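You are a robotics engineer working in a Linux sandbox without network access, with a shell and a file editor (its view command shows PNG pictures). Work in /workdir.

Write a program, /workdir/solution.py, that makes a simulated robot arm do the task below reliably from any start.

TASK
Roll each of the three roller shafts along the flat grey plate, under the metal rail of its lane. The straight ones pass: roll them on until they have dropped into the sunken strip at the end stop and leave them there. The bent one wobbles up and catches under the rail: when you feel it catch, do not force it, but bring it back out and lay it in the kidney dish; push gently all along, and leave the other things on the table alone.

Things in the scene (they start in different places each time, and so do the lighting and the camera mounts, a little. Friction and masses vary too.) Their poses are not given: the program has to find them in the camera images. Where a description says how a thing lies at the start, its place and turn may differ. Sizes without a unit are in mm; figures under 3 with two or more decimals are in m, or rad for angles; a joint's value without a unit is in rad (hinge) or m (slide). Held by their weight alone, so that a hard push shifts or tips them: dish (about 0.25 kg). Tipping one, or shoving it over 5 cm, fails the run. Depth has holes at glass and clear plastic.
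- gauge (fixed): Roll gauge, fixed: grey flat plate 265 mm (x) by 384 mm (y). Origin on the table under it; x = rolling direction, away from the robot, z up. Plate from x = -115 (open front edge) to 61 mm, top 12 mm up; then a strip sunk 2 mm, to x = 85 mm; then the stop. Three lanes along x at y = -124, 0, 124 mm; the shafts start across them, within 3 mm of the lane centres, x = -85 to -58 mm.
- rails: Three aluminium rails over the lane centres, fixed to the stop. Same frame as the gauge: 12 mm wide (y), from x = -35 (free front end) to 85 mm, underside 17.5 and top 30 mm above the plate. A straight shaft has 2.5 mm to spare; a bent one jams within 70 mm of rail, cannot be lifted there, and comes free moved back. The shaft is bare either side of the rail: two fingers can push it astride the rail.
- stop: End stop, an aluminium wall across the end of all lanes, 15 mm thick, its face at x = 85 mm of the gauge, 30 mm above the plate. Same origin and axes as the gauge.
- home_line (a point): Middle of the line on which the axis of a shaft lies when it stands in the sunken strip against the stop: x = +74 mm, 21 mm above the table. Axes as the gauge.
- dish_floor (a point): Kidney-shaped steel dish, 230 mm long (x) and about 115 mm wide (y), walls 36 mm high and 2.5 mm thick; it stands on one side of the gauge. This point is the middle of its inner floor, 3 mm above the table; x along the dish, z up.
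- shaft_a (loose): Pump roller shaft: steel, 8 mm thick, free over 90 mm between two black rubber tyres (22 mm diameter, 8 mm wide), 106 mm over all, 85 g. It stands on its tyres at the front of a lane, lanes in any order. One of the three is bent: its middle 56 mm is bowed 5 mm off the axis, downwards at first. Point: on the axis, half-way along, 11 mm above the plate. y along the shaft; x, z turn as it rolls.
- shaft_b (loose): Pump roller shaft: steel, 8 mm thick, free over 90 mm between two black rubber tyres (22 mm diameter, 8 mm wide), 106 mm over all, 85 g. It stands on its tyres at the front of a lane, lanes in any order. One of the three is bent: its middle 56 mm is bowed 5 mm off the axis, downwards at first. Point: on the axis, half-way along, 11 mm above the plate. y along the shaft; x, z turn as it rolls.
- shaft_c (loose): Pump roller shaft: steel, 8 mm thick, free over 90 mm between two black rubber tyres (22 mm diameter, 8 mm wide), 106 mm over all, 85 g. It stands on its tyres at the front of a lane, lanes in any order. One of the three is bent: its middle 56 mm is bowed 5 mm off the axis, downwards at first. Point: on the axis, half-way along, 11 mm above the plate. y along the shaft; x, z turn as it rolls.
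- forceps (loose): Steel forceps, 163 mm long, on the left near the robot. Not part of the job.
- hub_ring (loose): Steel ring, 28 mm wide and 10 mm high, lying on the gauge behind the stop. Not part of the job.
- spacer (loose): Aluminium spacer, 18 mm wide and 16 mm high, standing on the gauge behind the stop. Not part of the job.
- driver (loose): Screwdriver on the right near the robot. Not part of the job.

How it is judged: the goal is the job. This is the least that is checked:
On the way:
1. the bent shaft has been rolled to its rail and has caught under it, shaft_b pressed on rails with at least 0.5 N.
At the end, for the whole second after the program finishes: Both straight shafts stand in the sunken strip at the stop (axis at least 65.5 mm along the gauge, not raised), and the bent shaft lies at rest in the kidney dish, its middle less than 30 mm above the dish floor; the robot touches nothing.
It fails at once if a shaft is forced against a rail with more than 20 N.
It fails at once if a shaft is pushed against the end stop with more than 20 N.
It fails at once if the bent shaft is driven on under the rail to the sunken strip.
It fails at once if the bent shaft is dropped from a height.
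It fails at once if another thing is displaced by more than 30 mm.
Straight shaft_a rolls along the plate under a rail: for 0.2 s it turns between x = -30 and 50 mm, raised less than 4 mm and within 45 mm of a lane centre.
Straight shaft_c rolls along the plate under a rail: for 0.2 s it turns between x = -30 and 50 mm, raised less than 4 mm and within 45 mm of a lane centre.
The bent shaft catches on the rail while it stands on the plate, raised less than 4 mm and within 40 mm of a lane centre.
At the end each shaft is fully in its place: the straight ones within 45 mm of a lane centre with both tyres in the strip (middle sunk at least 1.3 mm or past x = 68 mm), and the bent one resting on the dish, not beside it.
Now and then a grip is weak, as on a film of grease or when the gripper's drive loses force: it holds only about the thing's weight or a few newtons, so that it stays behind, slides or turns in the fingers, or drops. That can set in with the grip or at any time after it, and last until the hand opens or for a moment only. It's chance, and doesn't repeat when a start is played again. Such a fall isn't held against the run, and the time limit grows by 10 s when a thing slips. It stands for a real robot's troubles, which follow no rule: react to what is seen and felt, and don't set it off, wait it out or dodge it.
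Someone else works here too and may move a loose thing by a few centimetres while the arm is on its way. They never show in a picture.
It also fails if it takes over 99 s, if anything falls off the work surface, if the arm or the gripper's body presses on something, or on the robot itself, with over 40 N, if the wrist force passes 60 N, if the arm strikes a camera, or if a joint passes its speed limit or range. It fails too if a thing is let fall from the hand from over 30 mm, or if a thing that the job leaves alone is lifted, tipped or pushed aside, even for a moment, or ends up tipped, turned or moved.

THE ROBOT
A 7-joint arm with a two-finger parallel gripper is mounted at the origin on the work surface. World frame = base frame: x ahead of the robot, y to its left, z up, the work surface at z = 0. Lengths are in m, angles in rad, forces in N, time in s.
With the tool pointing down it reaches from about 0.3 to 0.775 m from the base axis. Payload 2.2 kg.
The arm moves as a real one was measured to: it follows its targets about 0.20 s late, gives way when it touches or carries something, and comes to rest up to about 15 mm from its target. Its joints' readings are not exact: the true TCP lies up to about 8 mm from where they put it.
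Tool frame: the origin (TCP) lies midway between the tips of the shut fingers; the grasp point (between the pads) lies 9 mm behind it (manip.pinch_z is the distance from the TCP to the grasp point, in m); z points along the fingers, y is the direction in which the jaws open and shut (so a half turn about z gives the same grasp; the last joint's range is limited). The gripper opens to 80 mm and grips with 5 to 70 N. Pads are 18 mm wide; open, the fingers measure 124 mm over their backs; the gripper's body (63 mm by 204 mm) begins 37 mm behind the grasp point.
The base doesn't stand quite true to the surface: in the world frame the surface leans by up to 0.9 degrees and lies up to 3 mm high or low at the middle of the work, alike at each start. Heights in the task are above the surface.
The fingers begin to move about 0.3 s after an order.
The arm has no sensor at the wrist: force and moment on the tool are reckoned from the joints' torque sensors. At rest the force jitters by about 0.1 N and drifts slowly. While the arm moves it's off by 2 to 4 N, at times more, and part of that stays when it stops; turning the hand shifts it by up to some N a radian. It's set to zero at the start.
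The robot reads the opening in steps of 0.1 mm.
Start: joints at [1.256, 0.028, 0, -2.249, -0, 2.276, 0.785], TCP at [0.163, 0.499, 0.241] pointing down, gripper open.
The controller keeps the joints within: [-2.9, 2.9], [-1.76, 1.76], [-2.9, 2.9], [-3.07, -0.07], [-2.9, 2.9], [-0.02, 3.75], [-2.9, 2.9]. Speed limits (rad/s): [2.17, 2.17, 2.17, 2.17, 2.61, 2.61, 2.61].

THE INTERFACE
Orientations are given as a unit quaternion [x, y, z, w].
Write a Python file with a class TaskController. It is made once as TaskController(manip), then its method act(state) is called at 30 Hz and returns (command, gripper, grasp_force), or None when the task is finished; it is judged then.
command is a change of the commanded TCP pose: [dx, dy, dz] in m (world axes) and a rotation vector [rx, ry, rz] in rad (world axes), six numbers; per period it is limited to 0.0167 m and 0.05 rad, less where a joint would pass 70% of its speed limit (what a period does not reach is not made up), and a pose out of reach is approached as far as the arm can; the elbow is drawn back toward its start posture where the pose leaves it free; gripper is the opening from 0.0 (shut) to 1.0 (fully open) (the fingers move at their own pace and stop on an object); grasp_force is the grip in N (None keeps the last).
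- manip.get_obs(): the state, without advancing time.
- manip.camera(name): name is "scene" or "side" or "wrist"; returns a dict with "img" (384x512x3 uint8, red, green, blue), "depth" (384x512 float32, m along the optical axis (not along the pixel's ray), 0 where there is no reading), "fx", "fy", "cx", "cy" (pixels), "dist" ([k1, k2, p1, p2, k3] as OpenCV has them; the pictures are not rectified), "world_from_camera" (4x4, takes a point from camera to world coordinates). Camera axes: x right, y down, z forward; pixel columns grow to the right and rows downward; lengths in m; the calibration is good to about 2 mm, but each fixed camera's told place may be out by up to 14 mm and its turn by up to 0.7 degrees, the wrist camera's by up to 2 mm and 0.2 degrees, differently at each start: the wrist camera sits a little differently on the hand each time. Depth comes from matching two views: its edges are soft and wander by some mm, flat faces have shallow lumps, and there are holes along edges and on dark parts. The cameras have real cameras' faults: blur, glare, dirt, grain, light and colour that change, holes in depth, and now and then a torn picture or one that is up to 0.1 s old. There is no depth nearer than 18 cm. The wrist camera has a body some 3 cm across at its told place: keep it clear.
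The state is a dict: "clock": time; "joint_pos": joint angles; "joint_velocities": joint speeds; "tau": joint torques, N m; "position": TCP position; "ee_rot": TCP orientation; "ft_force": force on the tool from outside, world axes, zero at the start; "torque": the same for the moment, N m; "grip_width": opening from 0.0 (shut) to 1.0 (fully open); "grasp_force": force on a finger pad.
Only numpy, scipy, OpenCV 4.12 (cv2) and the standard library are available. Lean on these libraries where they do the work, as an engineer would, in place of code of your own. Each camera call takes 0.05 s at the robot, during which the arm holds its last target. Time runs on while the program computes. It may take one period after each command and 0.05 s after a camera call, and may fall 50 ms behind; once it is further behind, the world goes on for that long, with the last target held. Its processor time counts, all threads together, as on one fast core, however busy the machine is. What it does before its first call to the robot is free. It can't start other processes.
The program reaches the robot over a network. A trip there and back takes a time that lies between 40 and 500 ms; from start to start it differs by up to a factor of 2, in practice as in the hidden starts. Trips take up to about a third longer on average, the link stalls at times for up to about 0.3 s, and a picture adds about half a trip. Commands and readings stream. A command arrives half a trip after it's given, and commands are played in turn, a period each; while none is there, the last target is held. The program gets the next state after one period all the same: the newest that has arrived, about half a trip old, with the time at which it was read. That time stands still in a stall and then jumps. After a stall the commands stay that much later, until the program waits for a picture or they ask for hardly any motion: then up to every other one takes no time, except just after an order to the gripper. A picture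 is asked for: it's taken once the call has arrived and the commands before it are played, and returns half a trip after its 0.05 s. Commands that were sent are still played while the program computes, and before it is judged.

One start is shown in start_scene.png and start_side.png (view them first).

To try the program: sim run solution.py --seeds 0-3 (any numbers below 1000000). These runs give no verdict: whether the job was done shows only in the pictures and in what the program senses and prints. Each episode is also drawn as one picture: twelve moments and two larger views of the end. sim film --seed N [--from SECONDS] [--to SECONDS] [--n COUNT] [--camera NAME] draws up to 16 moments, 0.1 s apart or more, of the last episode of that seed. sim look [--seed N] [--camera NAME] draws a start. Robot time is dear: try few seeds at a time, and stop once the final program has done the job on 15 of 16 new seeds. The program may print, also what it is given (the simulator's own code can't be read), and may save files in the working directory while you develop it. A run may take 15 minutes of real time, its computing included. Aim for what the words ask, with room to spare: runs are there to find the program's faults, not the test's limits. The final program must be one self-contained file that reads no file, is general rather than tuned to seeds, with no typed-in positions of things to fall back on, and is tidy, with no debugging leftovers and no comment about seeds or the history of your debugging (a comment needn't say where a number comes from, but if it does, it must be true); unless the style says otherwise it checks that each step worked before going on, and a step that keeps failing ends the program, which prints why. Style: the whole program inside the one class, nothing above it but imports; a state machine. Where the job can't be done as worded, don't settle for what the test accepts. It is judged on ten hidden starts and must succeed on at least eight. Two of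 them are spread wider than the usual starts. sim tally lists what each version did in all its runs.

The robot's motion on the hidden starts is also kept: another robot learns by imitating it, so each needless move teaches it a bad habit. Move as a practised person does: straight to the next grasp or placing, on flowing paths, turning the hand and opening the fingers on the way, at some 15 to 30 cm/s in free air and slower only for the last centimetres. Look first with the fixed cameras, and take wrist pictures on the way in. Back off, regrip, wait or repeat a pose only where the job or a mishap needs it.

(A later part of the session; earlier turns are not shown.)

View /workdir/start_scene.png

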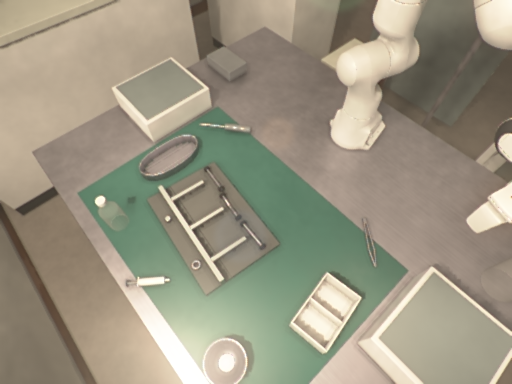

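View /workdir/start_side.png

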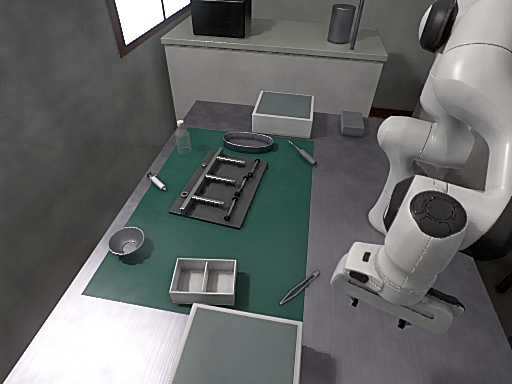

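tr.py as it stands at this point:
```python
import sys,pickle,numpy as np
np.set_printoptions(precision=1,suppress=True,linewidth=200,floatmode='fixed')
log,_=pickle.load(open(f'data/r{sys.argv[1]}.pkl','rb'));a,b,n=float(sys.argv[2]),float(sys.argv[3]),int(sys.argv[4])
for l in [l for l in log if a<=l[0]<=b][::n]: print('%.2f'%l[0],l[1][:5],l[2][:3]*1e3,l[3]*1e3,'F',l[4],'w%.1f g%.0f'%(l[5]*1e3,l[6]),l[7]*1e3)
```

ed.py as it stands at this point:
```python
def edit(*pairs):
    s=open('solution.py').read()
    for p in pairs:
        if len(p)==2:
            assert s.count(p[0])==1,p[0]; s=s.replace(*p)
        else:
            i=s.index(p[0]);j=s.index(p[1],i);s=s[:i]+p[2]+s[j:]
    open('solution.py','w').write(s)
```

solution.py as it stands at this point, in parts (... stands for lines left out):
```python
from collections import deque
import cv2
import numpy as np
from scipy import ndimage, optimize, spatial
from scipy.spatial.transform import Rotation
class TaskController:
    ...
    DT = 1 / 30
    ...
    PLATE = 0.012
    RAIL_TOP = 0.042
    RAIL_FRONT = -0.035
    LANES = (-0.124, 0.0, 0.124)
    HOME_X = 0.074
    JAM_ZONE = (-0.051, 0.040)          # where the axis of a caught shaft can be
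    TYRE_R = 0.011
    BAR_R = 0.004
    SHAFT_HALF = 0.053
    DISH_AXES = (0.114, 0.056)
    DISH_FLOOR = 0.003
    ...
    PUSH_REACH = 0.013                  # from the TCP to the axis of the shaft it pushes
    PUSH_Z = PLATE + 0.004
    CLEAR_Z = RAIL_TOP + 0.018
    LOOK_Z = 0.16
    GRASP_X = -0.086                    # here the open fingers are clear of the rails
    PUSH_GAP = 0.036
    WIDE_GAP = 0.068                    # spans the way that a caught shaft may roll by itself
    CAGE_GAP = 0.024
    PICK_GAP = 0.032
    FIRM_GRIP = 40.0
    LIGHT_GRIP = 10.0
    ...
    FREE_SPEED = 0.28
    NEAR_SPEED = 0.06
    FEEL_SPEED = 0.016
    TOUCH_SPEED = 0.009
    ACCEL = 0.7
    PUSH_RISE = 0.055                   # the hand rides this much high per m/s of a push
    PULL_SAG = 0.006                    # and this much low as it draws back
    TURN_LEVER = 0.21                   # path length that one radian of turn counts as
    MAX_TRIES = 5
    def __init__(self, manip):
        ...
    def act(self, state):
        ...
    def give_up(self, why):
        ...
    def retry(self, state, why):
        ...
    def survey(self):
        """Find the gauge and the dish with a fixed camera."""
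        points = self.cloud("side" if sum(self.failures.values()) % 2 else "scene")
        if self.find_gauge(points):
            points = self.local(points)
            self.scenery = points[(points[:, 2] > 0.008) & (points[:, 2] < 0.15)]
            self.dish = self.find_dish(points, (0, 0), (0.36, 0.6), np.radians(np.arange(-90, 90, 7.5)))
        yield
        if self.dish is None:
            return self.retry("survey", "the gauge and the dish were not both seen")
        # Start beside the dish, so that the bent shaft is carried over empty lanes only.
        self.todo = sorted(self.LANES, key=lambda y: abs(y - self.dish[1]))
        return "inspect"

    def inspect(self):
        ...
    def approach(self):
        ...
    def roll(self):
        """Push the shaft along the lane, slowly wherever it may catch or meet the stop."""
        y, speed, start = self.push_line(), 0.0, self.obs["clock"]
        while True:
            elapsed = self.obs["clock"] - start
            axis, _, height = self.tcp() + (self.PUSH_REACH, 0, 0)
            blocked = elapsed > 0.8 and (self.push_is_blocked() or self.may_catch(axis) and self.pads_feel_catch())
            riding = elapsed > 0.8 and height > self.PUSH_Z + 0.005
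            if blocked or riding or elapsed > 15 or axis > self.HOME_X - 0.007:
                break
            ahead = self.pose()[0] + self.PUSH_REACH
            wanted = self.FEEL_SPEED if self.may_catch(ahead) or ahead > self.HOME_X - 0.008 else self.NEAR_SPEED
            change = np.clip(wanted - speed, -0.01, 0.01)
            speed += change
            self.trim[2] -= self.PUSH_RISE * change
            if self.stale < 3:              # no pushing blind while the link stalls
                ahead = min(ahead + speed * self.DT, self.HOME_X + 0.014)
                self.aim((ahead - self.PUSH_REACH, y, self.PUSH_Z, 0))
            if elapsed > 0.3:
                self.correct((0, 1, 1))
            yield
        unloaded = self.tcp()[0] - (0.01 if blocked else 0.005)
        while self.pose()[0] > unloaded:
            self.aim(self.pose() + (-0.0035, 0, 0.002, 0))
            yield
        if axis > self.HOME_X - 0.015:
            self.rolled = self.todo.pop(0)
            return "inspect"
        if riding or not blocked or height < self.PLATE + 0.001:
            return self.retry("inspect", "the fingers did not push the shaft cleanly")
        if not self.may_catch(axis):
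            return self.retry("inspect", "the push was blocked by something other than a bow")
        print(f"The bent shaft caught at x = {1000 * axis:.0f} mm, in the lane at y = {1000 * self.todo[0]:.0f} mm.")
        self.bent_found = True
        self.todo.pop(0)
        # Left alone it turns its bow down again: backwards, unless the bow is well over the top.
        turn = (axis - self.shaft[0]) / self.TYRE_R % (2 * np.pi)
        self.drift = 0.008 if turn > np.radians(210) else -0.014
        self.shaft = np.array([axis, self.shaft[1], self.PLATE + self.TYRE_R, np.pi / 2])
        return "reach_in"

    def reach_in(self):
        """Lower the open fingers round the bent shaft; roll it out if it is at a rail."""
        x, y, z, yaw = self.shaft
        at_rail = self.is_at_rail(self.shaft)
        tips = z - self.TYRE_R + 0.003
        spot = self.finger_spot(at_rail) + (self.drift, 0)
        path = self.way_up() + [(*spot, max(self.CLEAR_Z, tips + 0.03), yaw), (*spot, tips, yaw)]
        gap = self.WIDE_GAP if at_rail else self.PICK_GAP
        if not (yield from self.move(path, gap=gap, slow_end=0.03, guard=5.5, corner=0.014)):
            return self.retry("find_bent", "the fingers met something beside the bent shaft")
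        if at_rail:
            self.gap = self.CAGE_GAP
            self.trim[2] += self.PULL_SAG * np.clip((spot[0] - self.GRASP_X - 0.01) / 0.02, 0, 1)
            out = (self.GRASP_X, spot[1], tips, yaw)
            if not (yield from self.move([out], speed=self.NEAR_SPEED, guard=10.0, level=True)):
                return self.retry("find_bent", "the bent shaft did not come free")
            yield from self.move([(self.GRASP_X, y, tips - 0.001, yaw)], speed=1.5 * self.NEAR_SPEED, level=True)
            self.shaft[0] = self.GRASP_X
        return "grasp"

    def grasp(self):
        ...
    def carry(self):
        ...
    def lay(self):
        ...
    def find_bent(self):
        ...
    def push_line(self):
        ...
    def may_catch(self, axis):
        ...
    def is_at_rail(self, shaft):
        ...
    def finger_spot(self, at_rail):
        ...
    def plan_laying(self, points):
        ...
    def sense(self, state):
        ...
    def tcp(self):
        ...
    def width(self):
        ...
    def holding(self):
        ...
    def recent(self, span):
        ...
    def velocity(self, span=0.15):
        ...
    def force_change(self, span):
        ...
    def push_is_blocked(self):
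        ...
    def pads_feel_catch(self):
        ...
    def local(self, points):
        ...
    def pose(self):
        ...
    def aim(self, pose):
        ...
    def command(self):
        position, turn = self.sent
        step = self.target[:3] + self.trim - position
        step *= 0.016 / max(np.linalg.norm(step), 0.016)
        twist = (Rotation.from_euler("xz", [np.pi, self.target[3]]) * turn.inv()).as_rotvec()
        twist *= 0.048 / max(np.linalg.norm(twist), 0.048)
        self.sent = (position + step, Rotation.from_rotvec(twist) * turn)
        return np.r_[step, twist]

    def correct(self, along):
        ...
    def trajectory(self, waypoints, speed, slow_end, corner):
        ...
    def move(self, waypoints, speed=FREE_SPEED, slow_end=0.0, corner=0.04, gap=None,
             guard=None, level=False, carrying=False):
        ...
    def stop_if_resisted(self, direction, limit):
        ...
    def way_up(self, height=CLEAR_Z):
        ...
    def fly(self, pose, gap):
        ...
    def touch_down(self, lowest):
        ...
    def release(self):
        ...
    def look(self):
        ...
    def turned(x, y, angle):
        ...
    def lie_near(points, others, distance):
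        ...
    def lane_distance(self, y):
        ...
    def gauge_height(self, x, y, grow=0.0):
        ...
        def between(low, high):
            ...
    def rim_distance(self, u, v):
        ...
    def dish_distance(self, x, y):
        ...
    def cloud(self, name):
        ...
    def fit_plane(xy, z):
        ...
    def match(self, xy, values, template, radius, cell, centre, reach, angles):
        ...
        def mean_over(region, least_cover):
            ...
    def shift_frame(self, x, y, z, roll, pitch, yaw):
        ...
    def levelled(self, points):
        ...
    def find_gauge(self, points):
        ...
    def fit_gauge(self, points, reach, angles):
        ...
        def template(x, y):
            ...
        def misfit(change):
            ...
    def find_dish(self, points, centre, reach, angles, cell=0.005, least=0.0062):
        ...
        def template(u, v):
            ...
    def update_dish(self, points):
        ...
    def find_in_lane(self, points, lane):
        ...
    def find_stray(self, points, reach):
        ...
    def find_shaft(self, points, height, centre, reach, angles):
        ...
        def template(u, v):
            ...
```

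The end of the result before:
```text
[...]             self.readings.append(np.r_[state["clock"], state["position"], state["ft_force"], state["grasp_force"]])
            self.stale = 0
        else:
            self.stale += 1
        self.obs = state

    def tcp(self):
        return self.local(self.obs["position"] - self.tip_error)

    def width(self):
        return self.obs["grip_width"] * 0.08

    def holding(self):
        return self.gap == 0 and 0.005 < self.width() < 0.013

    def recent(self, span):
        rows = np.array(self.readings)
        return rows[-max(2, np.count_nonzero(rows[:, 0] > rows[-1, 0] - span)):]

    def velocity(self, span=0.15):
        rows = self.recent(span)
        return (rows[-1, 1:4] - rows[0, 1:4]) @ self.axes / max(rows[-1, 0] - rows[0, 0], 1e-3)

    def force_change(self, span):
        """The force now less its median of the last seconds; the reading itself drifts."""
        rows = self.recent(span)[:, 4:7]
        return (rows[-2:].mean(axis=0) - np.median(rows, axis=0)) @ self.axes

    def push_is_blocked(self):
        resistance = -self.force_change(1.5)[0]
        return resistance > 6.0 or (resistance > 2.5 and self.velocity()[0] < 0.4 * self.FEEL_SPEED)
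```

```bash
cd /workdir; python3 tr.py 0945 15.4 20 6; echo; python3 tr.py 6380 11.6 14.2 6
```

```text
15.43 reach [ -6.3 -98.0  15.0] [-11.3 -95.1  19.0] F [-0.8  0.8  2.0] w68.0 g0 [ 2.6 -1.9  6.0]
15.62 reach [-17.9 -98.0  15.0] [ -9.9 -96.2  16.1] F [-1.5  0.8  1.8] w68.0 g0 [ 2.6 -1.9  6.0]
15.82 reach [-29.9 -98.0  15.0] [ -7.8 -97.8  16.9] F [-1.2  1.7  0.6] w68.0 g0 [ 2.6 -2.0  5.8]
16.02 reach [-41.9 -98.0  15.0] [ -7.5 -98.8  17.0] F [-0.6  1.4  0.5] w68.0 g0 [ 2.6 -1.9  5.3]
16.23 reach [-53.9 -98.0  15.0] [ -13.5 -100.1   14.4] F [-1.1  0.6  1.6] w52.4 g0 [ 2.6 -1.5  5.1]
16.42 reach [-65.9 -98.0  15.0] [ -24.4 -100.5   12.3] F [-0.9  0.2  0.7] w33.3 g0 [ 2.7 -1.0  5.6]
16.62 reach [-77.9 -98.0  15.0] [ -36.3 -100.3   12.1] F [ 0.3  0.2 -0.2] w24.1 g0 [ 2.7 -0.4  6.2]
16.82 reach [-86.0 -98.0  15.0] [-47.4 -99.9  12.6] F [-0.3 -1.1 -0.1] w24.0 g0 [2.7 0.1 6.9]
17.02 reach [-86.0 -98.0  15.0] [-60.2 -99.2  12.7] F [-0.7 -0.9 -0.5] w24.0 g0 [2.7 0.5 7.4]
17.21 reach [-86.0 -98.0  15.0] [-72.1 -98.6  13.2] F [-1.2  0.3 -0.3] w24.0 g0 [2.7 0.6 7.6]
17.40 reach [-86.0 -99.6  14.9] [-79.4 -98.1  14.6] F [-1.5  1.0 -0.4] w24.0 g0 [2.7 0.6 7.8]
17.62 reach [ -86.0 -115.9   14.2] [-80.3 -97.3  16.4] F [-1.7  1.0 -1.1] w24.0 g0 [2.7 0.6 7.8]
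17.80 grasp [ -86.0 -120.0   13.7] [-80.2 -97.1  16.7] F [-1.7  0.9 -1.2] w24.0 g0 [2.2 0.6 7.6]
18.02 grasp [ -86.0 -120.0   12.8] [ -81.3 -101.2   16.6] F [-2.5  1.9 -1.3] w24.0 g0 [2.2 0.6 7.6]
18.22 grasp [ -86.0 -120.0   11.9] [ -84.6 -112.6   16.4] F [-2.4  1.9  0.4] w24.0 g0 [2.2 0.6 7.6]
18.42 grasp [ -86.0 -120.0   11.0] [ -85.9 -117.1   16.4] F [-2.7  1.7  1.0] w24.0 g0 [2.2 0.6 7.6]
18.62 grasp [ -86.0 -120.0   10.1] [ -85.8 -117.2   16.4] F [-2.8  1.7  1.0] w24.0 g0 [2.2 0.6 7.6]
18.82 grasp [ -86.0 -120.0    9.2] [ -85.7 -117.3   16.4] F [-2.7  1.6  0.9] w24.0 g0 [2.2 0.6 7.6]
19.02 grasp [ -86.0 -120.0    8.3] [ -85.6 -117.4   16.5] F [-2.8  1.6  0.8] w24.0 g0 [2.2 0.6 7.6]
19.22 grasp [ -86.0 -120.0    8.0] [ -85.7 -117.8   16.5] F [-2.4  1.9  0.9] w24.0 g0 [2.2 0.6 7.6]
19.41 grasp [ -86.0 -120.0    8.0] [ -85.7 -118.1   16.5] F [-2.3  1.9  1.1] w24.0 g0 [2.2 0.6 7.6]
19.62 grasp [ -86.0 -120.0    8.0] [ -85.5 -118.0   16.5] F [-2.2  1.7  0.9] w24.0 g0 [2.2 0.6 7.6]
19.82 grasp [ -86.0 -120.0    8.0] [ -85.5 -118.0   16.5] F [-2.3  1.7  1.1] w21.3 g0 [2.2 0.6 7.6]

11.62 reach [-62.4 150.0  15.0] [-50.1 148.7  15.8] F [-4.2  0.6 -1.7] w68.0 g0 [ 4.4 -0.3  6.0]
11.80 reach [-74.4 150.0  15.0] [-49.0 149.6  16.4] F [-3.3  0.3 -1.5] w68.0 g0 [ 4.4 -0.1  5.7]
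12.00 reach [-85.0 150.0  15.0] [-53.3 151.3  14.3] F [-1.4  0.1 -1.8] w54.8 g0 [ 4.4 -0.3  5.7]
12.22 reach [-86.0 150.0  15.0] [-64.8 152.4  12.2] F [-1.3  0.6 -1.6] w32.5 g0 [ 4.4 -0.8  6.2]
12.42 reach [-86.0 150.0  15.0] [-74.5 152.2  12.7] F [-3.3  1.2 -1.1] w24.2 g0 [ 4.3 -1.3  6.9]
12.62 reach [-86.0 150.0  15.0] [-77.6 151.2  14.6] F [-1.9  1.6 -1.3] w24.0 g0 [ 4.3 -1.7  7.1]
12.82 reach [-86.0 150.0  15.0] [-77.9 150.2  15.5] F [-1.5  2.1 -1.2] w24.0 g0 [ 4.3 -1.9  7.1]
13.02 reach [-86.0 150.0  15.0] [-77.9 149.7  15.7] F [-1.4  1.8 -1.1] w24.0 g0 [ 4.3 -1.9  6.9]
13.22 reach [-86.0 143.8  14.7] [-77.9 149.7  15.7] F [-1.5  1.8 -1.0] w24.0 g0 [ 4.3 -1.8  6.9]
13.42 reach [-86.0 127.5  14.1] [-77.9 149.6  15.6] F [-1.8  2.0 -0.9] w24.0 g0 [ 4.3 -1.8  6.9]
13.62 grasp [-86.0 126.0  14.0] [-77.8 143.1  15.1] F [-1.9  1.3 -0.9] w24.0 g0 [ 3.8 -1.8  6.7]
13.82 grasp [-86.0 126.0  14.0] [-77.9 129.3  14.0] F [-1.5  0.6 -1.1] w24.0 g0 [ 3.8 -1.8  6.7]
14.02 grasp [-86.0 126.0  14.0] [-78.1 125.3  14.0] F [-2.2  2.0 -0.3] w23.3 g0 [ 3.8 -1.8  6.7]
```

```bash
cd /workdir; python3 - <<'E'
from ed import edit
edit(("            self.trim[2] += self.PULL_SAG * np.clip((spot[0] - self.GRASP_X - 0.01) / 0.02, 0, 1)\n",
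"            sag = self.PULL_SAG * np.clip((spot[0] - self.GRASP_X - 0.01) / 0.02, 0, 1)\n            self.trim = np.array([0.0, 0.0, sag])\n"),
('''did not come free")
''','''did not come free")
            self.trim[2] = sag / 2
'''),
("backwards, unless the bow is well over the top.","backwards, unless the bow is over the top."),
("0.008 if turn > np.radians(210) else","0.014 if turn > np.pi else"),
("over empty lanes only","over finished lanes only"),
("step *= 0.016 / max(np.linalg.norm(step), 0.016)","step *= 0.011 / max(np.linalg.norm(step), 0.011)"))
E
sim run solution.py --seeds 200-207 | sed 's/(forces.*limit)//'; sed -n '400,$p' solution.py
```

```text
seed 200: ran (39.23 s, 0.78 s of it while the program computed)
  peaks : {'wrist_N': 9.59, 'joint_speed': 0.53}
  printed:
    The bent shaft caught at x = -38 mm, in the lane at y = 124 mm.
    Done: two shafts are in the strip and the bent one is in the dish.
seed 201: ran (44.6 s, 0.74 s of it while the program computed)
  peaks : {'wrist_N': 9.49, 'joint_speed': 0.49}
  printed:
    The bent shaft caught at x = -41 mm, in the lane at y = -124 mm.
    Done: two shafts are in the strip and the bent one is in the dish.
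seed 202: ran (44.62 s, 0.72 s of it while the program computed)
  peaks : {'wrist_N': 9.5, 'joint_speed': 0.46}
  printed:
    The bent shaft caught at x = -39 mm, in the lane at y = 124 mm.
    Done: two shafts are in the strip and the bent one is in the dish.
seed 203: ran (46.33 s, 0.79 s of it while the program computed)
  peaks : {'wrist_N': 12.25, 'joint_speed': 0.46}; upsets: ['dish was moved 23 mm at 38.5 s']
  printed:
    The bent shaft caught at x = -39 mm, in the lane at y = 124 mm.
    Done: two shafts are in the strip and the bent one is in the dish.
seed 204: ran (44.92 s, 0.78 s of it while the program computed)
  peaks : {'wrist_N': 8.28, 'joint_speed': 0.49}
  printed:
    The bent shaft caught at x = -43 mm, in the lane at y = -124 mm.
    Done: two shafts are in the strip and the bent one is in the dish.
seed 205: ran (43.73 s, 0.77 s of it while the program computed)
  peaks : {'wrist_N': 7.4, 'joint_speed': 0.47}; upsets: ['dish was moved 21 mm at 4.3 s']
  printed:
    The bent shaft caught at x = -42 mm, in the lane at y = -124 mm.
    Done: two shafts are in the strip and the bent one is in the dish.
seed 206: ran (43.56 s, 0.71 s of it while the program computed)
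  peaks : {'wrist_N': 13.26, 'joint_speed': 0.45}; upsets: ['dish was moved 22 mm at 26.6 s']
  printed:
    The bent shaft caught at x = -37 mm, in the lane at y = 0 mm.
    Done: two shafts are in the strip and the bent one is in the dish.
seed 207: ran (44.37 s, 0.78 s of it while the program computed)
  peaks : {'wrist_N': 8.13, 'joint_speed': 0.52}; upsets: ['dish was moved 16 mm at 1.5 s']
  printed:
    The bent shaft caught at x = -41 mm, in the lane at y = -124 mm.
    Done: two shafts are in the strip and the bent one is in the dish.
seed 200 drawn, picture: /workdir/pics/film_78_200.png
seed 201 drawn, picture: /workdir/pics/film_78_201.png
seed 202 drawn, picture: /workdir/pics/film_78_202.png
seed 203 drawn, picture: /workdir/pics/film_78_203.png
seed 204 drawn, picture: /workdir/pics/film_78_204.png
seed 205 drawn, picture: /workdir/pics/film_78_205.png
seed 206 drawn, picture: /workdir/pics/film_78_206.png
seed 207 drawn, picture: /workdir/pics/film_78_207.png
8 run
        resistance = -self.force_change(1.5)[0]
        return resistance > 6.0 or (resistance > 2.5 and self.velocity()[0] < 0.4 * self.FEEL_SPEED)

    def pads_feel_catch(self):
        """A rolling shaft hardly loads the pads; a caught one does, even if its tyres skid."""
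        loaded = self.recent(0.4)[:, 7].min() > 0.35 or self.recent(0.1)[:, 7].min() > 1.3
        return loaded and self.tcp()[2] > self.PLATE + 0.0015

    # ------------------------------------------------------------------ motion

    def local(self, points):
        return (points - self.origin) @ self.axes

    def pose(self):
        return np.r_[self.local(self.target[:3] - self.tip_error), self.target[3] - self.heading]

    def aim(self, pose):
        self.target = np.r_[self.origin + self.axes @ pose[:3] + self.tip_error, pose[3] + self.heading]

    def command(self):
        position, turn = self.sent
        step = self.target[:3] + self.trim - position
        step *= 0.011 / max(np.linalg.norm(step), 0.011)
        twist = (Rotation.from_euler("xz", [np.pi, self.target[3]]) * turn.inv()).as_rotvec()
        twist *= 0.048 / max(np.linalg.norm(twist), 0.048)
        self.sent = (position + step, Rotation.from_rotvec(twist) * turn)
        return np.r_[step, twist]

    def correct(self, along):
        """Integral feedback on the chosen axes, whose target must be standing still."""
        if not self.stale:
            error = np.clip(self.pose()[:3] - self.tcp(), -0.006, 0.006) * along
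            self.trim = np.clip(self.trim + 1.2 * self.DT * self.axes @ error, -0.012, 0.012)

    def trajectory(self, waypoints, speed, slow_end, corner):
        """Poses, one a period, and the way left, along a polyline with rounded corners."""
        scale = np.array([1, 1, 1, self.TURN_LEVER])
        knots = np.vstack([self.pose(), waypoints]) * scale
        u = np.linspace(0, 1, 30)[:, None]
        line = [knots[:1]]
        for before, knot, after in zip(knots, knots[1:], knots[2:]):
            a, b = ((p - knot) * min(0.5, corner / (np.linalg.norm(p - knot) + 1e-9)) for p in (before, after))
            line.append(knot + (1 - u) ** 2 * a + u ** 2 * b)
        line = np.vstack(line + [knots[-1:]])
        arc = np.r_[0, np.cumsum(np.linalg.norm(np.diff(line, axis=0), axis=1) + 1e-9)]
        s, ds = np.linspace(0, arc[-1], int(arc[-1] / 0.002) + 3, retstep=True)
        path = np.column_stack([np.interp(s, arc, column) for column in line.T])
        bend = np.linalg.norm(np.diff(path, 2, axis=0), axis=1) / ds ** 2
        limit = np.r_[0, np.minimum(speed, np.sqrt(1.5 * self.ACCEL / (bend + 1e-6))), 0]
        limit = np.where(s > s[-1] - slow_end, np.minimum(limit, self.NEAR_SPEED), limit)
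        v = np.sqrt((limit ** 2 + 2 * self.ACCEL * abs(s[:, None] - s)).min(axis=1))
        t = np.r_[0, np.cumsum(2 * ds / (v[1:] + v[:-1]))]
        at = np.interp(np.arange(self.DT, t[-1] + self.DT, self.DT), t, s)
        return np.column_stack([np.interp(at, s, column) for column in path.T]) / scale, s[-1] - at

    def move(self, waypoints, speed=FREE_SPEED, slow_end=0.0, corner=0.04, gap=None,
             guard=None, level=False, carrying=False):
        """Follow a path; False if it was cut short.

        gap: the opening to take on the way. guard: the force that ends the slow part.
        level: a slow move just over the plate. carrying: stop if the shaft is lost.
        """
        direction, standing = np.zeros(3), np.zeros(3)
        for pose, left in zip(*self.trajectory(waypoints, speed, slow_end, corner)):
            step = pose[:3] - self.pose()[:3]
            if np.linalg.norm(step) > 1e-5:
                direction = step / np.linalg.norm(step)
            self.aim(pose)
            if gap is not None and pose[2] > self.CLEAR_Z - 0.006:
                self.gap = gap
            standing = np.where(abs(direction) < 0.05, standing + self.DT, 0)
            if level or left < slow_end:
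                self.correct(standing > 0.35)
            else:
                self.trim *= 0.9
            yield
            if carrying:
                if not self.holding():
                    return False
                self.shaft[:2] = self.tcp()[:2]
            if guard and (left < slow_end or level) and self.stop_if_resisted(direction, guard):
                return False
        # The arm lags behind its target, so the guard stays on until it is there too.
        for _ in range(30 if guard else 0):
            if self.stop_if_resisted(direction, guard):
                return False
            if (self.pose()[:3] - self.tcp()) @ direction < 0.007:
                break
            self.correct(abs(direction) < 0.1)
            yield
        return True

    def stop_if_resisted(self, direction, limit):
        resisted = -self.force_change(1.0) @ direction > limit
        if resisted:
            self.aim((*self.tcp(), self.pose()[3]))
        return resisted

    def way_up(self, height=CLEAR_Z):
        """The waypoint, if one is needed, that first takes the fingers up out of harm's way."""
        x, y, z, yaw = self.pose()
        return [(x, y, height, yaw)] if z < height - 0.005 else []

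    def fly(self, pose, gap):
        yield from self.move(self.way_up(0.085) + [pose], gap=gap)

    def touch_down(self, lowest):
        """Sink slowly until something bears the hand, then take the load off; returns that height or None."""
        start = self.obs["clock"]
        while self.pose()[2] > lowest:
            stopped = self.obs["clock"] > start + 0.4 and self.velocity()[2] > -0.5 * self.TOUCH_SPEED
            on_pads = self.gap > 0 and self.obs["grasp_force"] > 0.4
            if on_pads or self.force_change(1.5)[2] > (2.0 if stopped else 6.0):
                height = self.tcp()[2]
                while self.pose()[2] < height - 0.002:
                    self.aim(self.pose() + (0, 0, 0.003, 0))
                    yield
                return height
            if self.stale < 3:
                self.aim(self.pose() - (0, 0, self.TOUCH_SPEED * self.DT, 0))
            yield
        return None

    def release(self):
        self.gap = max(self.gap, 0.022)
        for _ in range(45):
            if self.width() > 0.015:
                return
            yield

    def look(self):
        """Take a wrist picture just as the arm comes to rest."""
        for _ in range(30):
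            close = np.linalg.norm(self.pose()[:3] - self.tcp()) < 0.025
            if close and np.linalg.norm(self.velocity(0.1)) < 0.08:
                break
            yield
        return self.cloud("wrist")

    # -------------------------------------------------------------- perception

    @staticmethod
    def turned(x, y, angle):
        return x * np.cos(angle) - y * np.sin(angle), x * np.sin(angle) + y * np.cos(angle)

    @staticmethod
    def lie_near(points, others, distance):
        """Which points, seen from above, are within a distance of any of the others."""
        return np.isfinite(spatial.KDTree(others[:, :2]).query(points[:, :2], distance_upper_bound=distance)[0])

    def lane_distance(self, y):
        return np.minimum(abs(y), abs(abs(y) - self.LANES[2]))

    def gauge_height(self, x, y, grow=0.0):
        """Height of the gauge's top at x, y, with its outlines grown by a margin."""
        def between(low, high):
            return (x > low - grow) & (x < high + grow) & (abs(y) < 0.192 + grow)
        height = self.PLATE * between(-0.115, 0.15) - 0.002 * between(0.061, 0.085)
        rails = between(self.RAIL_FRONT, 0.09) & (self.lane_distance(y) < 0.0065 + grow)
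        return np.where(rails | between(0.085, 0.1), self.RAIL_TOP, height)

    def rim_distance(self, u, v):
        """Rough signed distance to the dish's rim in its own frame, negative inside."""
        a, b = self.DISH_AXES
        v = abs(v) + 1e-6
        r = np.hypot(u / a, v / b)
        return np.maximum(r * (r - 1) / np.hypot(u / a ** 2, v / b ** 2), v - b)

    def dish_distance(self, x, y):
        return self.rim_distance(*self.turned(x - self.dish[0], y - self.dish[1], -self.dish[2]))

    def cloud(self, name):
        """The world points of one depth picture."""
        shot = self.manip.camera(name)
        depth = shot["depth"]
        if name not in self.rays:
            matrix = np.array([[shot["fx"], 0, shot["cx"]], [0, shot["fy"], shot["cy"]], [0, 0, 1]])
            pixels = np.indices(depth.shape, np.float32)[::-1].reshape(2, -1).T
            flat = cv2.undistortPoints(pixels[:, None].copy(), matrix, np.asarray(shot["dist"]))[:, 0]
            self.rays[name] = np.c_[flat, np.ones(len(flat))]
        seen = depth.ravel() > 0
        if name == "wrist":                 # drop the points that are smeared across steps in depth
            seen &= cv2.morphologyEx(depth, cv2.MORPH_GRADIENT, np.ones((3, 3))).ravel() < 0.009
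        frame = np.asarray(shot["world_from_camera"])
        return self.rays[name][seen] * depth.reshape(-1, 1)[seen] @ frame[:3, :3].T + frame[:3, 3]

    @staticmethod
    def fit_plane(xy, z):
        """Slopes and offset of the plane that most of the points lie on."""
        terms = np.c_[xy, np.ones(len(z))]
        plane = np.array([0, 0, np.median(z)])
        for band in (0.015, 0.008, 0.005, 0.003, 0.003):
            keep = abs(z - terms @ plane) < band
            plane = np.linalg.lstsq(terms[keep], z[keep], rcond=None)[0]
        return plane

    def match(self, xy, values, template, radius, cell, centre, reach, angles):
        """Slide and turn a template over a map of values; returns the best score and x, y, angle.

        A template gives pairs of regions; each pair scores the mean over the first less that over the second.
        """
        half = int(radius / cell)
        middle = np.ceil(np.asarray(reach) / cell).astype(int) + half
        shape = 2 * middle + 1
        index = np.round((xy - centre) / cell).astype(int) + middle
        keep = ((index >= 0) & (index < shape)).all(axis=1)
        flat = np.ravel_multi_index(index[keep].T, shape)
        total, count = (cv2.GaussianBlur(np.bincount(flat, w, shape.prod()).reshape(shape).astype(np.float32),
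                                         (3, 3), 0.5) for w in (values[keep], None))
        seen = (count > 0.05).astype(np.float32)
        image = seen * total / np.maximum(count, 0.05)

        def mean_over(region, least_cover):
            weights = (region / region.sum()).astype(np.float32)
            cover = cv2.matchTemplate(seen, weights, cv2.TM_CCORR)
            return cv2.matchTemplate(image, weights, cv2.TM_CCORR) / np.maximum(cover, least_cover)

        x, y = (np.indices((2 * half + 1,) * 2) - half) * cell
        best = (-np.inf, None)
        for angle in angles:
            scores = sum(mean_over(high, 0.6) - mean_over(low, 0.1)
                         for high, low in template(*self.turned(x, y, -angle)))
            at = np.unravel_index(scores.argmax(), scores.shape)
            if scores[at] > best[0]:
                best = (scores[at], np.r_[centre + (at - middle + half) * cell, angle])
        return best

    def shift_frame(self, x, y, z, roll, pitch, yaw):
        self.origin = self.origin + self.axes @ (x, y, z)
        self.axes = self.axes @ Rotation.from_euler("XYZ", [roll, pitch, yaw]).as_matrix()
        self.heading = np.arctan2(self.axes[1, 0], self.axes[0, 0])

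    def levelled(self, points):
        """Level the frame on the table in these world points, and return them in it."""
        x, y, z = self.local(points[::20]).T
        if len(z) > 500:
            ground = self.gauge_height(x, y) + self.DISH_FLOOR * (self.dish_distance(x, y) < 0)
            low = abs(z - ground) < 0.015
            plane = self.fit_plane(np.c_[x, y][low], (z - ground)[low])
            self.shift_frame(0, 0, plane[2], plane[1], -plane[0], 0)
        return self.local(points)

    def find_gauge(self, points):
        """Search all of the table that the arm can reach ahead of it."""
        reachable = (points[:, 0] > 0.2) & (np.hypot(*points[:, :2].T) < 0.95) & (abs(points[:, 2]) < 0.08)
        if not reachable.any():
            return False
        self.origin, self.axes = np.r_[points[reachable, :2].mean(axis=0), 0], np.eye(3)
        return self.fit_gauge(points[reachable], 0.35, np.radians(np.arange(-42, 43, 3)))

    def fit_gauge(self, points, reach, angles):
        """Move the frame onto the gauge in these world points: a search, then least squares."""
        def template(x, y):
            height, wide = self.gauge_height(x, y), self.gauge_height(x, y, 0.02)
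            raised, plate = height == self.RAIL_TOP, height > 0
            border = plate & ~raised & (self.gauge_height(x, y, -0.02) == 0)
            return [(raised, (wide == self.RAIL_TOP) & ~raised), (border, (wide > 0) & ~plate)]

        def misfit(change):
            q = (p - change[:3]) @ Rotation.from_euler("XYZ", change[3:]).as_matrix()
            return q[:, 2] - ndimage.map_coordinates(self.soft_gauge, q[:, :2].T * 1000 + 300, order=1)

        if len(points) < 5000:
            return False
        p = self.local(points[::1 + len(points) // 60000])
        few = p[::7]
        plane = self.fit_plane(few[:, :2], few[:, 2] - self.gauge_height(*few[:, :2].T) * (len(angles) == 1))
        height = p[:, 2] - p[:, :2] @ plane[:2] - plane[2]
        p, height = p[height < 0.05], height[height < 0.05]
        score, (x, y, yaw) = self.match(p[:, :2], np.clip(height, 0, self.RAIL_TOP) - self.PLATE, template,
                                        0.26, 0.005, (0, 0), (reach, reach), angles)
        if score < 0.006:
            return False
        p = p[self.gauge_height(*self.turned(p[:, 0] - x, p[:, 1] - y, -yaw), 0.02) > 0]
        p = p[::1 + len(p) // 6000]
        guess = [x, y, plane @ (x, y, 1), plane[1], -plane[0], yaw]
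        fit = optimize.least_squares(misfit, guess, loss="soft_l1", f_scale=0.002,
                                     x_scale=[1, 1, 1, 8, 8, 8], max_nfev=20, ftol=1e-4)
        raised = p[:, 2] - p[:, :2] @ plane[:2] - plane[2] > self.RAIL_TOP - 0.006
        if np.median(abs(fit.fun)) > 0.005 or np.count_nonzero(abs(fit.fun[raised]) < 0.012) < 20:
            return False
        self.shift_frame(*fit.x)
        return True

    def find_dish(self, points, centre, reach, angles, cell=0.005, least=0.0062):
        """The dish is an oval rim with nothing high inside it or just outside."""
        def template(u, v):
            d = self.rim_distance(u, v)
            return [(np.exp(-(d / 0.005) ** 2), (abs(d) > 0.012) & (d < 0.022))]

        p = points[(self.gauge_height(*points[:, :2].T, 0.004) == 0) & (abs(points[:, 2]) < 0.12)]
        score, dish = self.match(p[:, :2], np.clip(p[:, 2], 0, 0.016), template, 0.14, cell, centre, reach, angles)
        return dish if score > least else None

    def update_dish(self, points):
        angles = self.dish[2] + np.radians(np.arange(-24, 25, 4))
        dish = self.find_dish(points[::3], self.dish[:2], (0.07, 0.07), angles, cell=0.003, least=0.004)
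        if dish is not None:
            self.dish = dish
        return dish is not None

    def find_in_lane(self, points, lane):
        p = points[abs(points[:, 1] - lane) < 0.11]
        ground = self.gauge_height(*p[:, :2].T, 0.004)
        p = p[(ground < self.RAIL_TOP) & (p[:, 2] < self.RAIL_TOP - 0.003)]
        return self.find_shaft(p, p[:, 2] - self.PLATE, (-0.02, lane), (0.1, 0.04),
                               np.radians(np.arange(66, 115, 4)))

    def find_stray(self, points, reach):
        """Look for the bent shaft near where it last was, among the points that nothing else explains."""
        p = points[(abs(points[:, :2] - self.shaft[:2]) < reach + 0.07).all(axis=1)]
        x, y, z = p.T
        rim = self.dish_distance(x, y)
        ground = np.maximum(self.gauge_height(x, y, 0.004), self.DISH_FLOOR * (rim < 0))
        known = ((ground == self.RAIL_TOP) | (abs(rim) < 0.012)) & (z < self.RAIL_TOP + 0.004) | (z > 0.07)
        known |= (ground > self.DISH_FLOOR) & (x > 0.058)
        for lane in self.todo:
            known |= (abs(y - lane) < 0.058) & (ground > self.DISH_FLOOR)
        off_gauge = (ground == 0) & (z > 0.005)
        known[off_gauge] |= self.lie_near(p[off_gauge], self.scenery, 0.006)
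        return self.find_shaft(p[~known], (z - ground)[~known], self.shaft[:2], (reach, reach),
                               np.radians(np.arange(-45, 135, 5)))

    def find_shaft(self, points, height, centre, reach, angles):
        """A shaft is a ridge of known length; returns x, y, z of its middle and its direction."""
        def template(u, v):
            u, v = abs(u), abs(v)
            tyres = (u > 0.045) & (u < self.SHAFT_HALF) & (v < 0.01)
            bar = (u < 0.045) & (v < self.BAR_R)
            by_bar = (u < 0.04) & (v > 0.009) & (v < 0.02)
            by_tyres = (abs(u - 0.049) > 0.006) & (abs(u - 0.049) < 0.013) & (v < 0.01)
            return [(bar | tyres, by_bar), (tyres, by_tyres)]

        score, (x, y, direction) = self.match(points[:, :2], np.clip(height / 0.02, 0, 1), template,
                                              0.066, 0.002, centre, reach, angles)
        u, v = self.turned(points[:, 0] - x, points[:, 1] - y, -direction)
        bar = (abs(u) < 0.042) & (abs(v) < 0.008) & (height > 0.007)
        if score < 0.7 or min(np.count_nonzero(u[bar] * side > 0.01) for side in (-1, 1)) < 10:
            return None
        slope, offset = np.polyfit(u[bar], v[bar], 1)
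        x, y = x - offset * np.sin(direction), y + offset * np.cos(direction)
        z = np.polyfit(u[bar], points[bar, 2], 1)[1] - self.BAR_R / 2
        ground = np.median((points[:, 2] - height)[bar])
        return np.array([x, y, max(z, ground + self.TYRE_R), direction + slope])
```

```bash
cd /workdir; sim run solution.py --seeds 208-215 | sed 's/(forces.*limit)//' | grep -v "drawn\|printed"; python3 - <<'E'
import cv2,glob,numpy as np
ims=[]
for s in range(200,216):
    im=cv2.imread(glob.glob(f'pics/film_*_{s}.png')[0]);c=cv2.resize(im[675+90:675+330,600+110:600+430],None,fx=1.45,fy=1.45,interpolation=cv2.INTER_CUBIC)
    cv2.putText(c,str(s),(5,20),0,.7,(0,255,255),2);ims.append(c)
cv2.imwrite('o.png',np.vstack([np.hstack(ims[i:i+4]) for i in range(0,16,4)]))
E
cp pics/film_*_206.png o2.png; sim tally | tail -8
```

View /workdir/o.png

View /workdir/o2.png

```text
seed 208: ran (42.21 s, 0.8 s of it while the program computed)
  peaks : {'wrist_N': 7.86, 'joint_speed': 0.53}
    The bent shaft caught at x = -44 mm, in the lane at y = 0 mm.
    Done: two shafts are in the strip and the bent one is in the dish.
seed 209: ran (45.49 s, 0.76 s of it while the program computed)
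  peaks : {'wrist_N': 9.54, 'joint_speed': 0.49}
    The bent shaft caught at x = -43 mm, in the lane at y = 0 mm.
    Done: two shafts are in the strip and the bent one is in the dish.
seed 210: ran (42.75 s, 0.73 s of it while the program computed)
  peaks : {'wrist_N': 10.78, 'joint_speed': 0.45}; upsets: ['dish was moved 23 mm at 12.0 s']
    The bent shaft caught at x = -35 mm, in the lane at y = 0 mm.
    Done: two shafts are in the strip and the bent one is in the dish.
seed 211: ran (46.21 s, 0.77 s of it while the program computed)
  peaks : {'wrist_N': 9.93, 'joint_speed': 0.48}; upsets: ['dish was moved 22 mm at 37.9 s']
    The bent shaft caught at x = -40 mm, in the lane at y = -124 mm.
    Done: two shafts are in the strip and the bent one is in the dish.
seed 212: ran (37.78 s, 0.78 s of it while the program computed)
  peaks : {'wrist_N': 10.6, 'joint_speed': 0.45}
    The bent shaft caught at x = -35 mm, in the lane at y = -124 mm.
    Done: two shafts are in the strip and the bent one is in the dish.
seed 213: ran (37.67 s, 0.75 s of it while the program computed)
  peaks : {'wrist_N': 6.94, 'joint_speed': 0.5}
    The bent shaft caught at x = -38 mm, in the lane at y = 124 mm.
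    Done: two shafts are in the strip and the bent one is in the dish.
seed 214: ran (38.48 s, 0.78 s of it while the program computed)
  peaks : {'wrist_N': 10.3, 'joint_speed': 0.45}; upsets: ['dish was moved 24 mm at 14.7 s']
    The bent shaft caught at x = -37 mm, in the lane at y = -124 mm.
    Done: two shafts are in the strip and the bent one is in the dish.
seed 215: ran (44.68 s, 0.72 s of it while the program computed)
  peaks : {'wrist_N': 10.87, 'joint_speed': 0.48}; upsets: ['dish was moved 25 mm at 5.2 s']
    The bent shaft caught at x = -34 mm, in the lane at y = 0 mm.
    Done: two shafts are in the strip and the bent one is in the dish.
8 run
version 5, dev.py: 6 runs, on seeds 3-8; peak wrist force 19 N, highest fall 0 mm, largest shift of a thing to be left alone 0 mm
version 6, dev.py: 4 runs, on seeds 6-7,9-10; peak wrist force 7 N, highest fall 0 mm, largest shift of a thing to be left alone 0 mm
version 7, dev.py: 5 runs, on seeds 6,10-13; peak wrist force 17 N, highest fall 0 mm, largest shift of a thing to be left alone 0 mm
version 8, dev.py: 5 runs, on seeds 6,10-13; peak wrist force 11 N, highest fall 112 mm, largest shift of a thing to be left alone 0 mm
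version 9, probe0.py: 30 runs, on seeds 100-129; peak wrist force 0 N, highest fall 0 mm, largest shift of a thing to be left alone 0 mm
version 10, dev.py: 4 runs, on seeds 108,110-111,115; peak wrist force 12 N, highest fall 0 mm, largest shift of a thing to be left alone 0 mm
version 11, dev.py: 3 runs, on seeds 0,6,9; peak wrist force 12 N, highest fall 51 mm, largest shift of a thing to be left alone 0 mm
version 12, solution.py as it stands: 16 runs, on seeds 200-215; peak wrist force 13 N, highest fall 0 mm, largest shift of a thing to be left alone 0 mm
```

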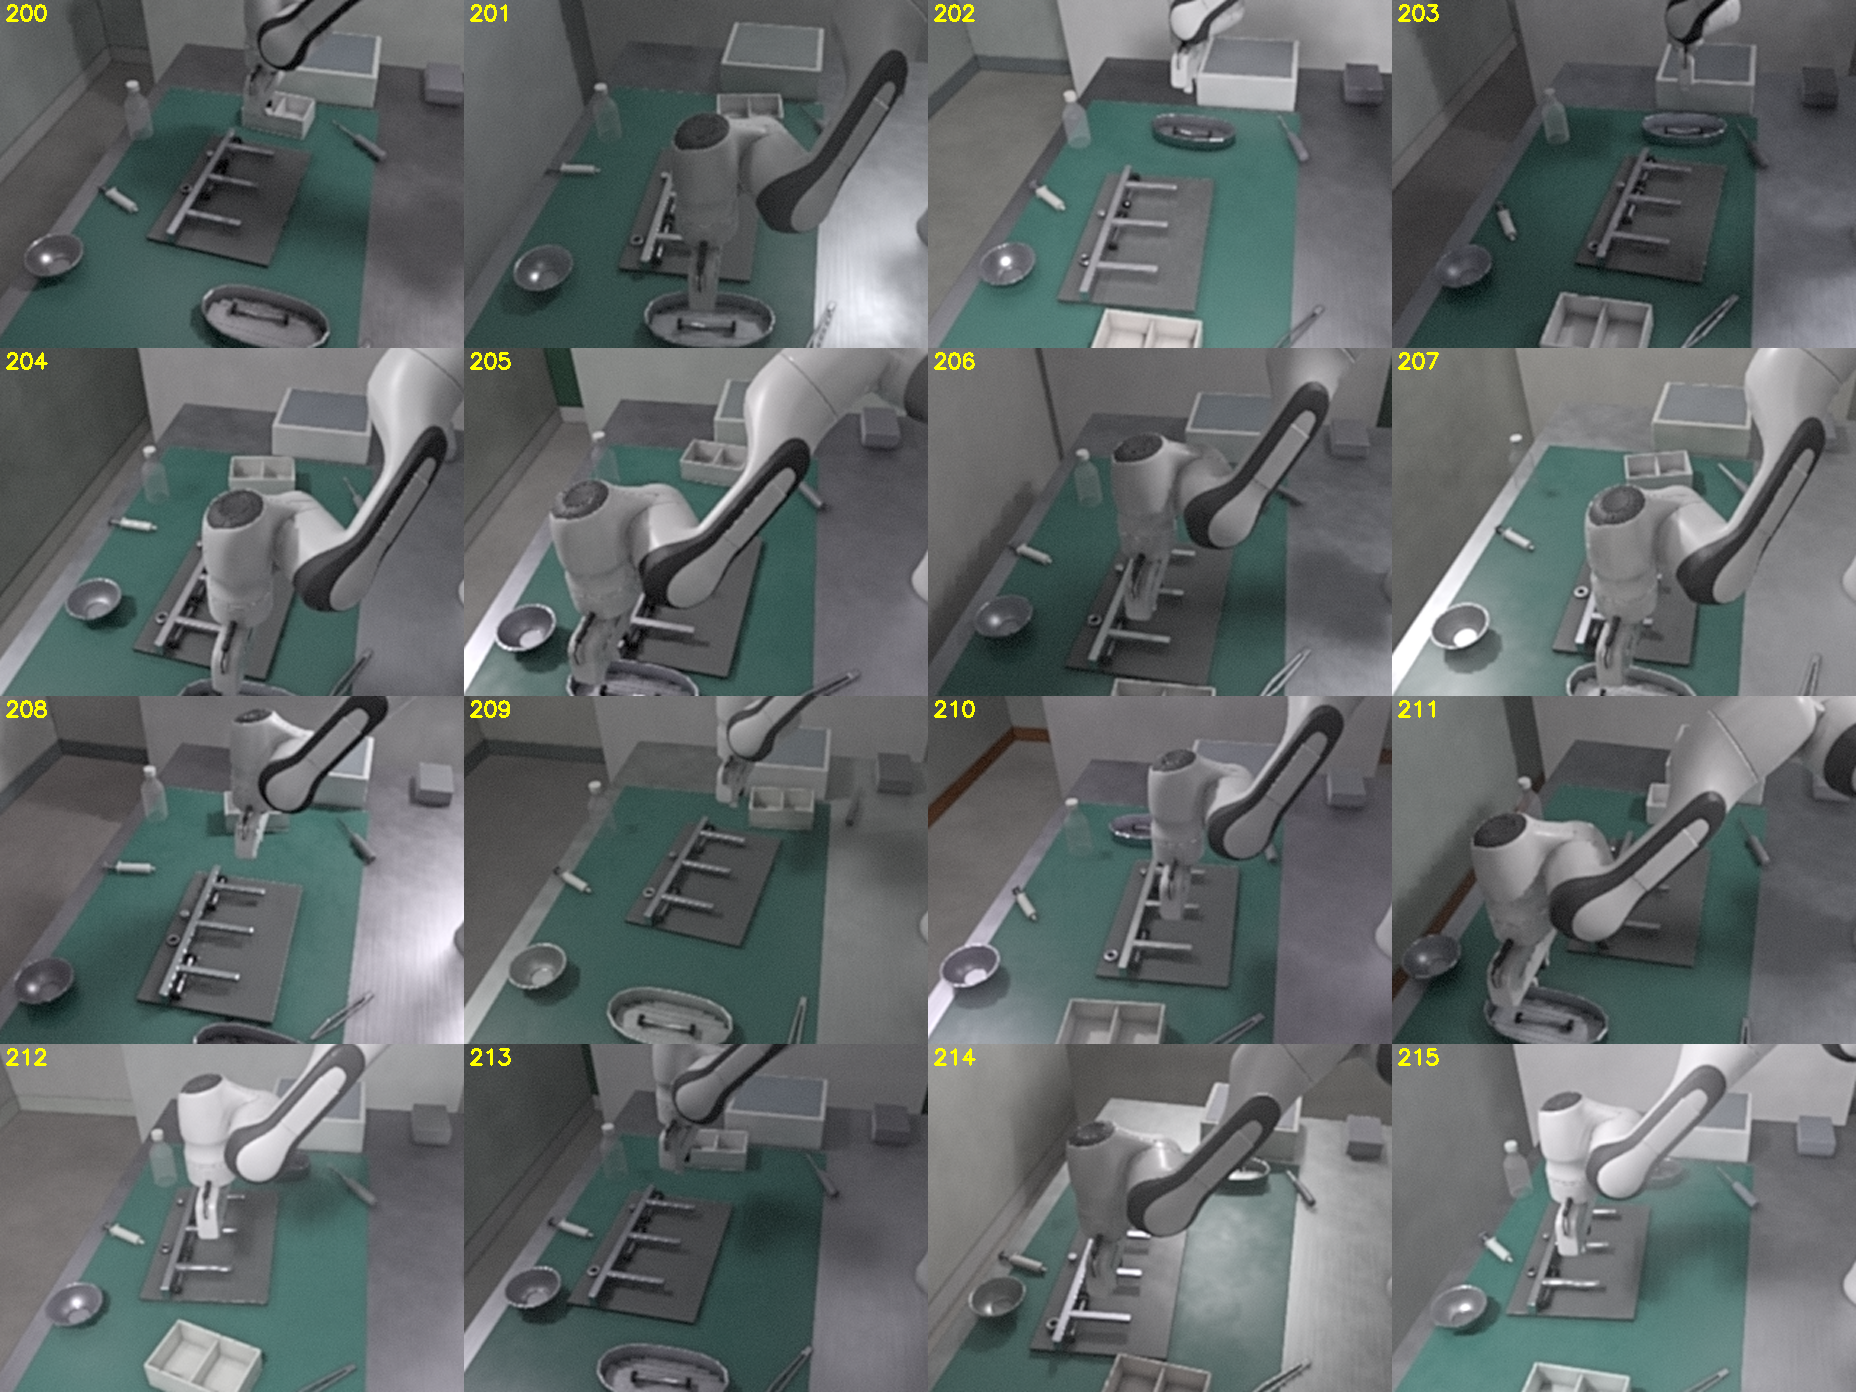

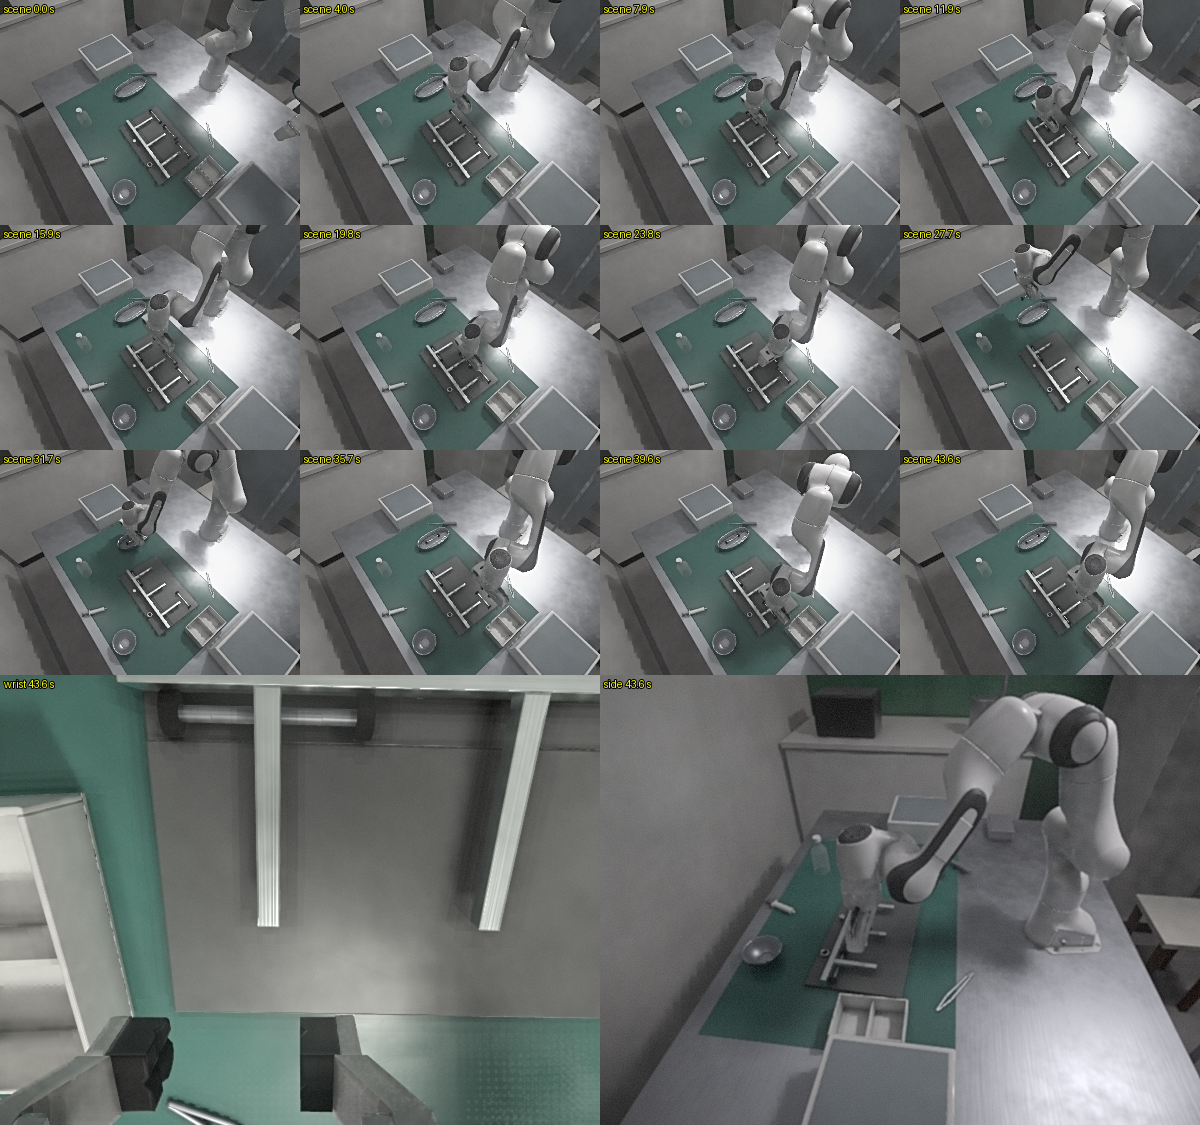

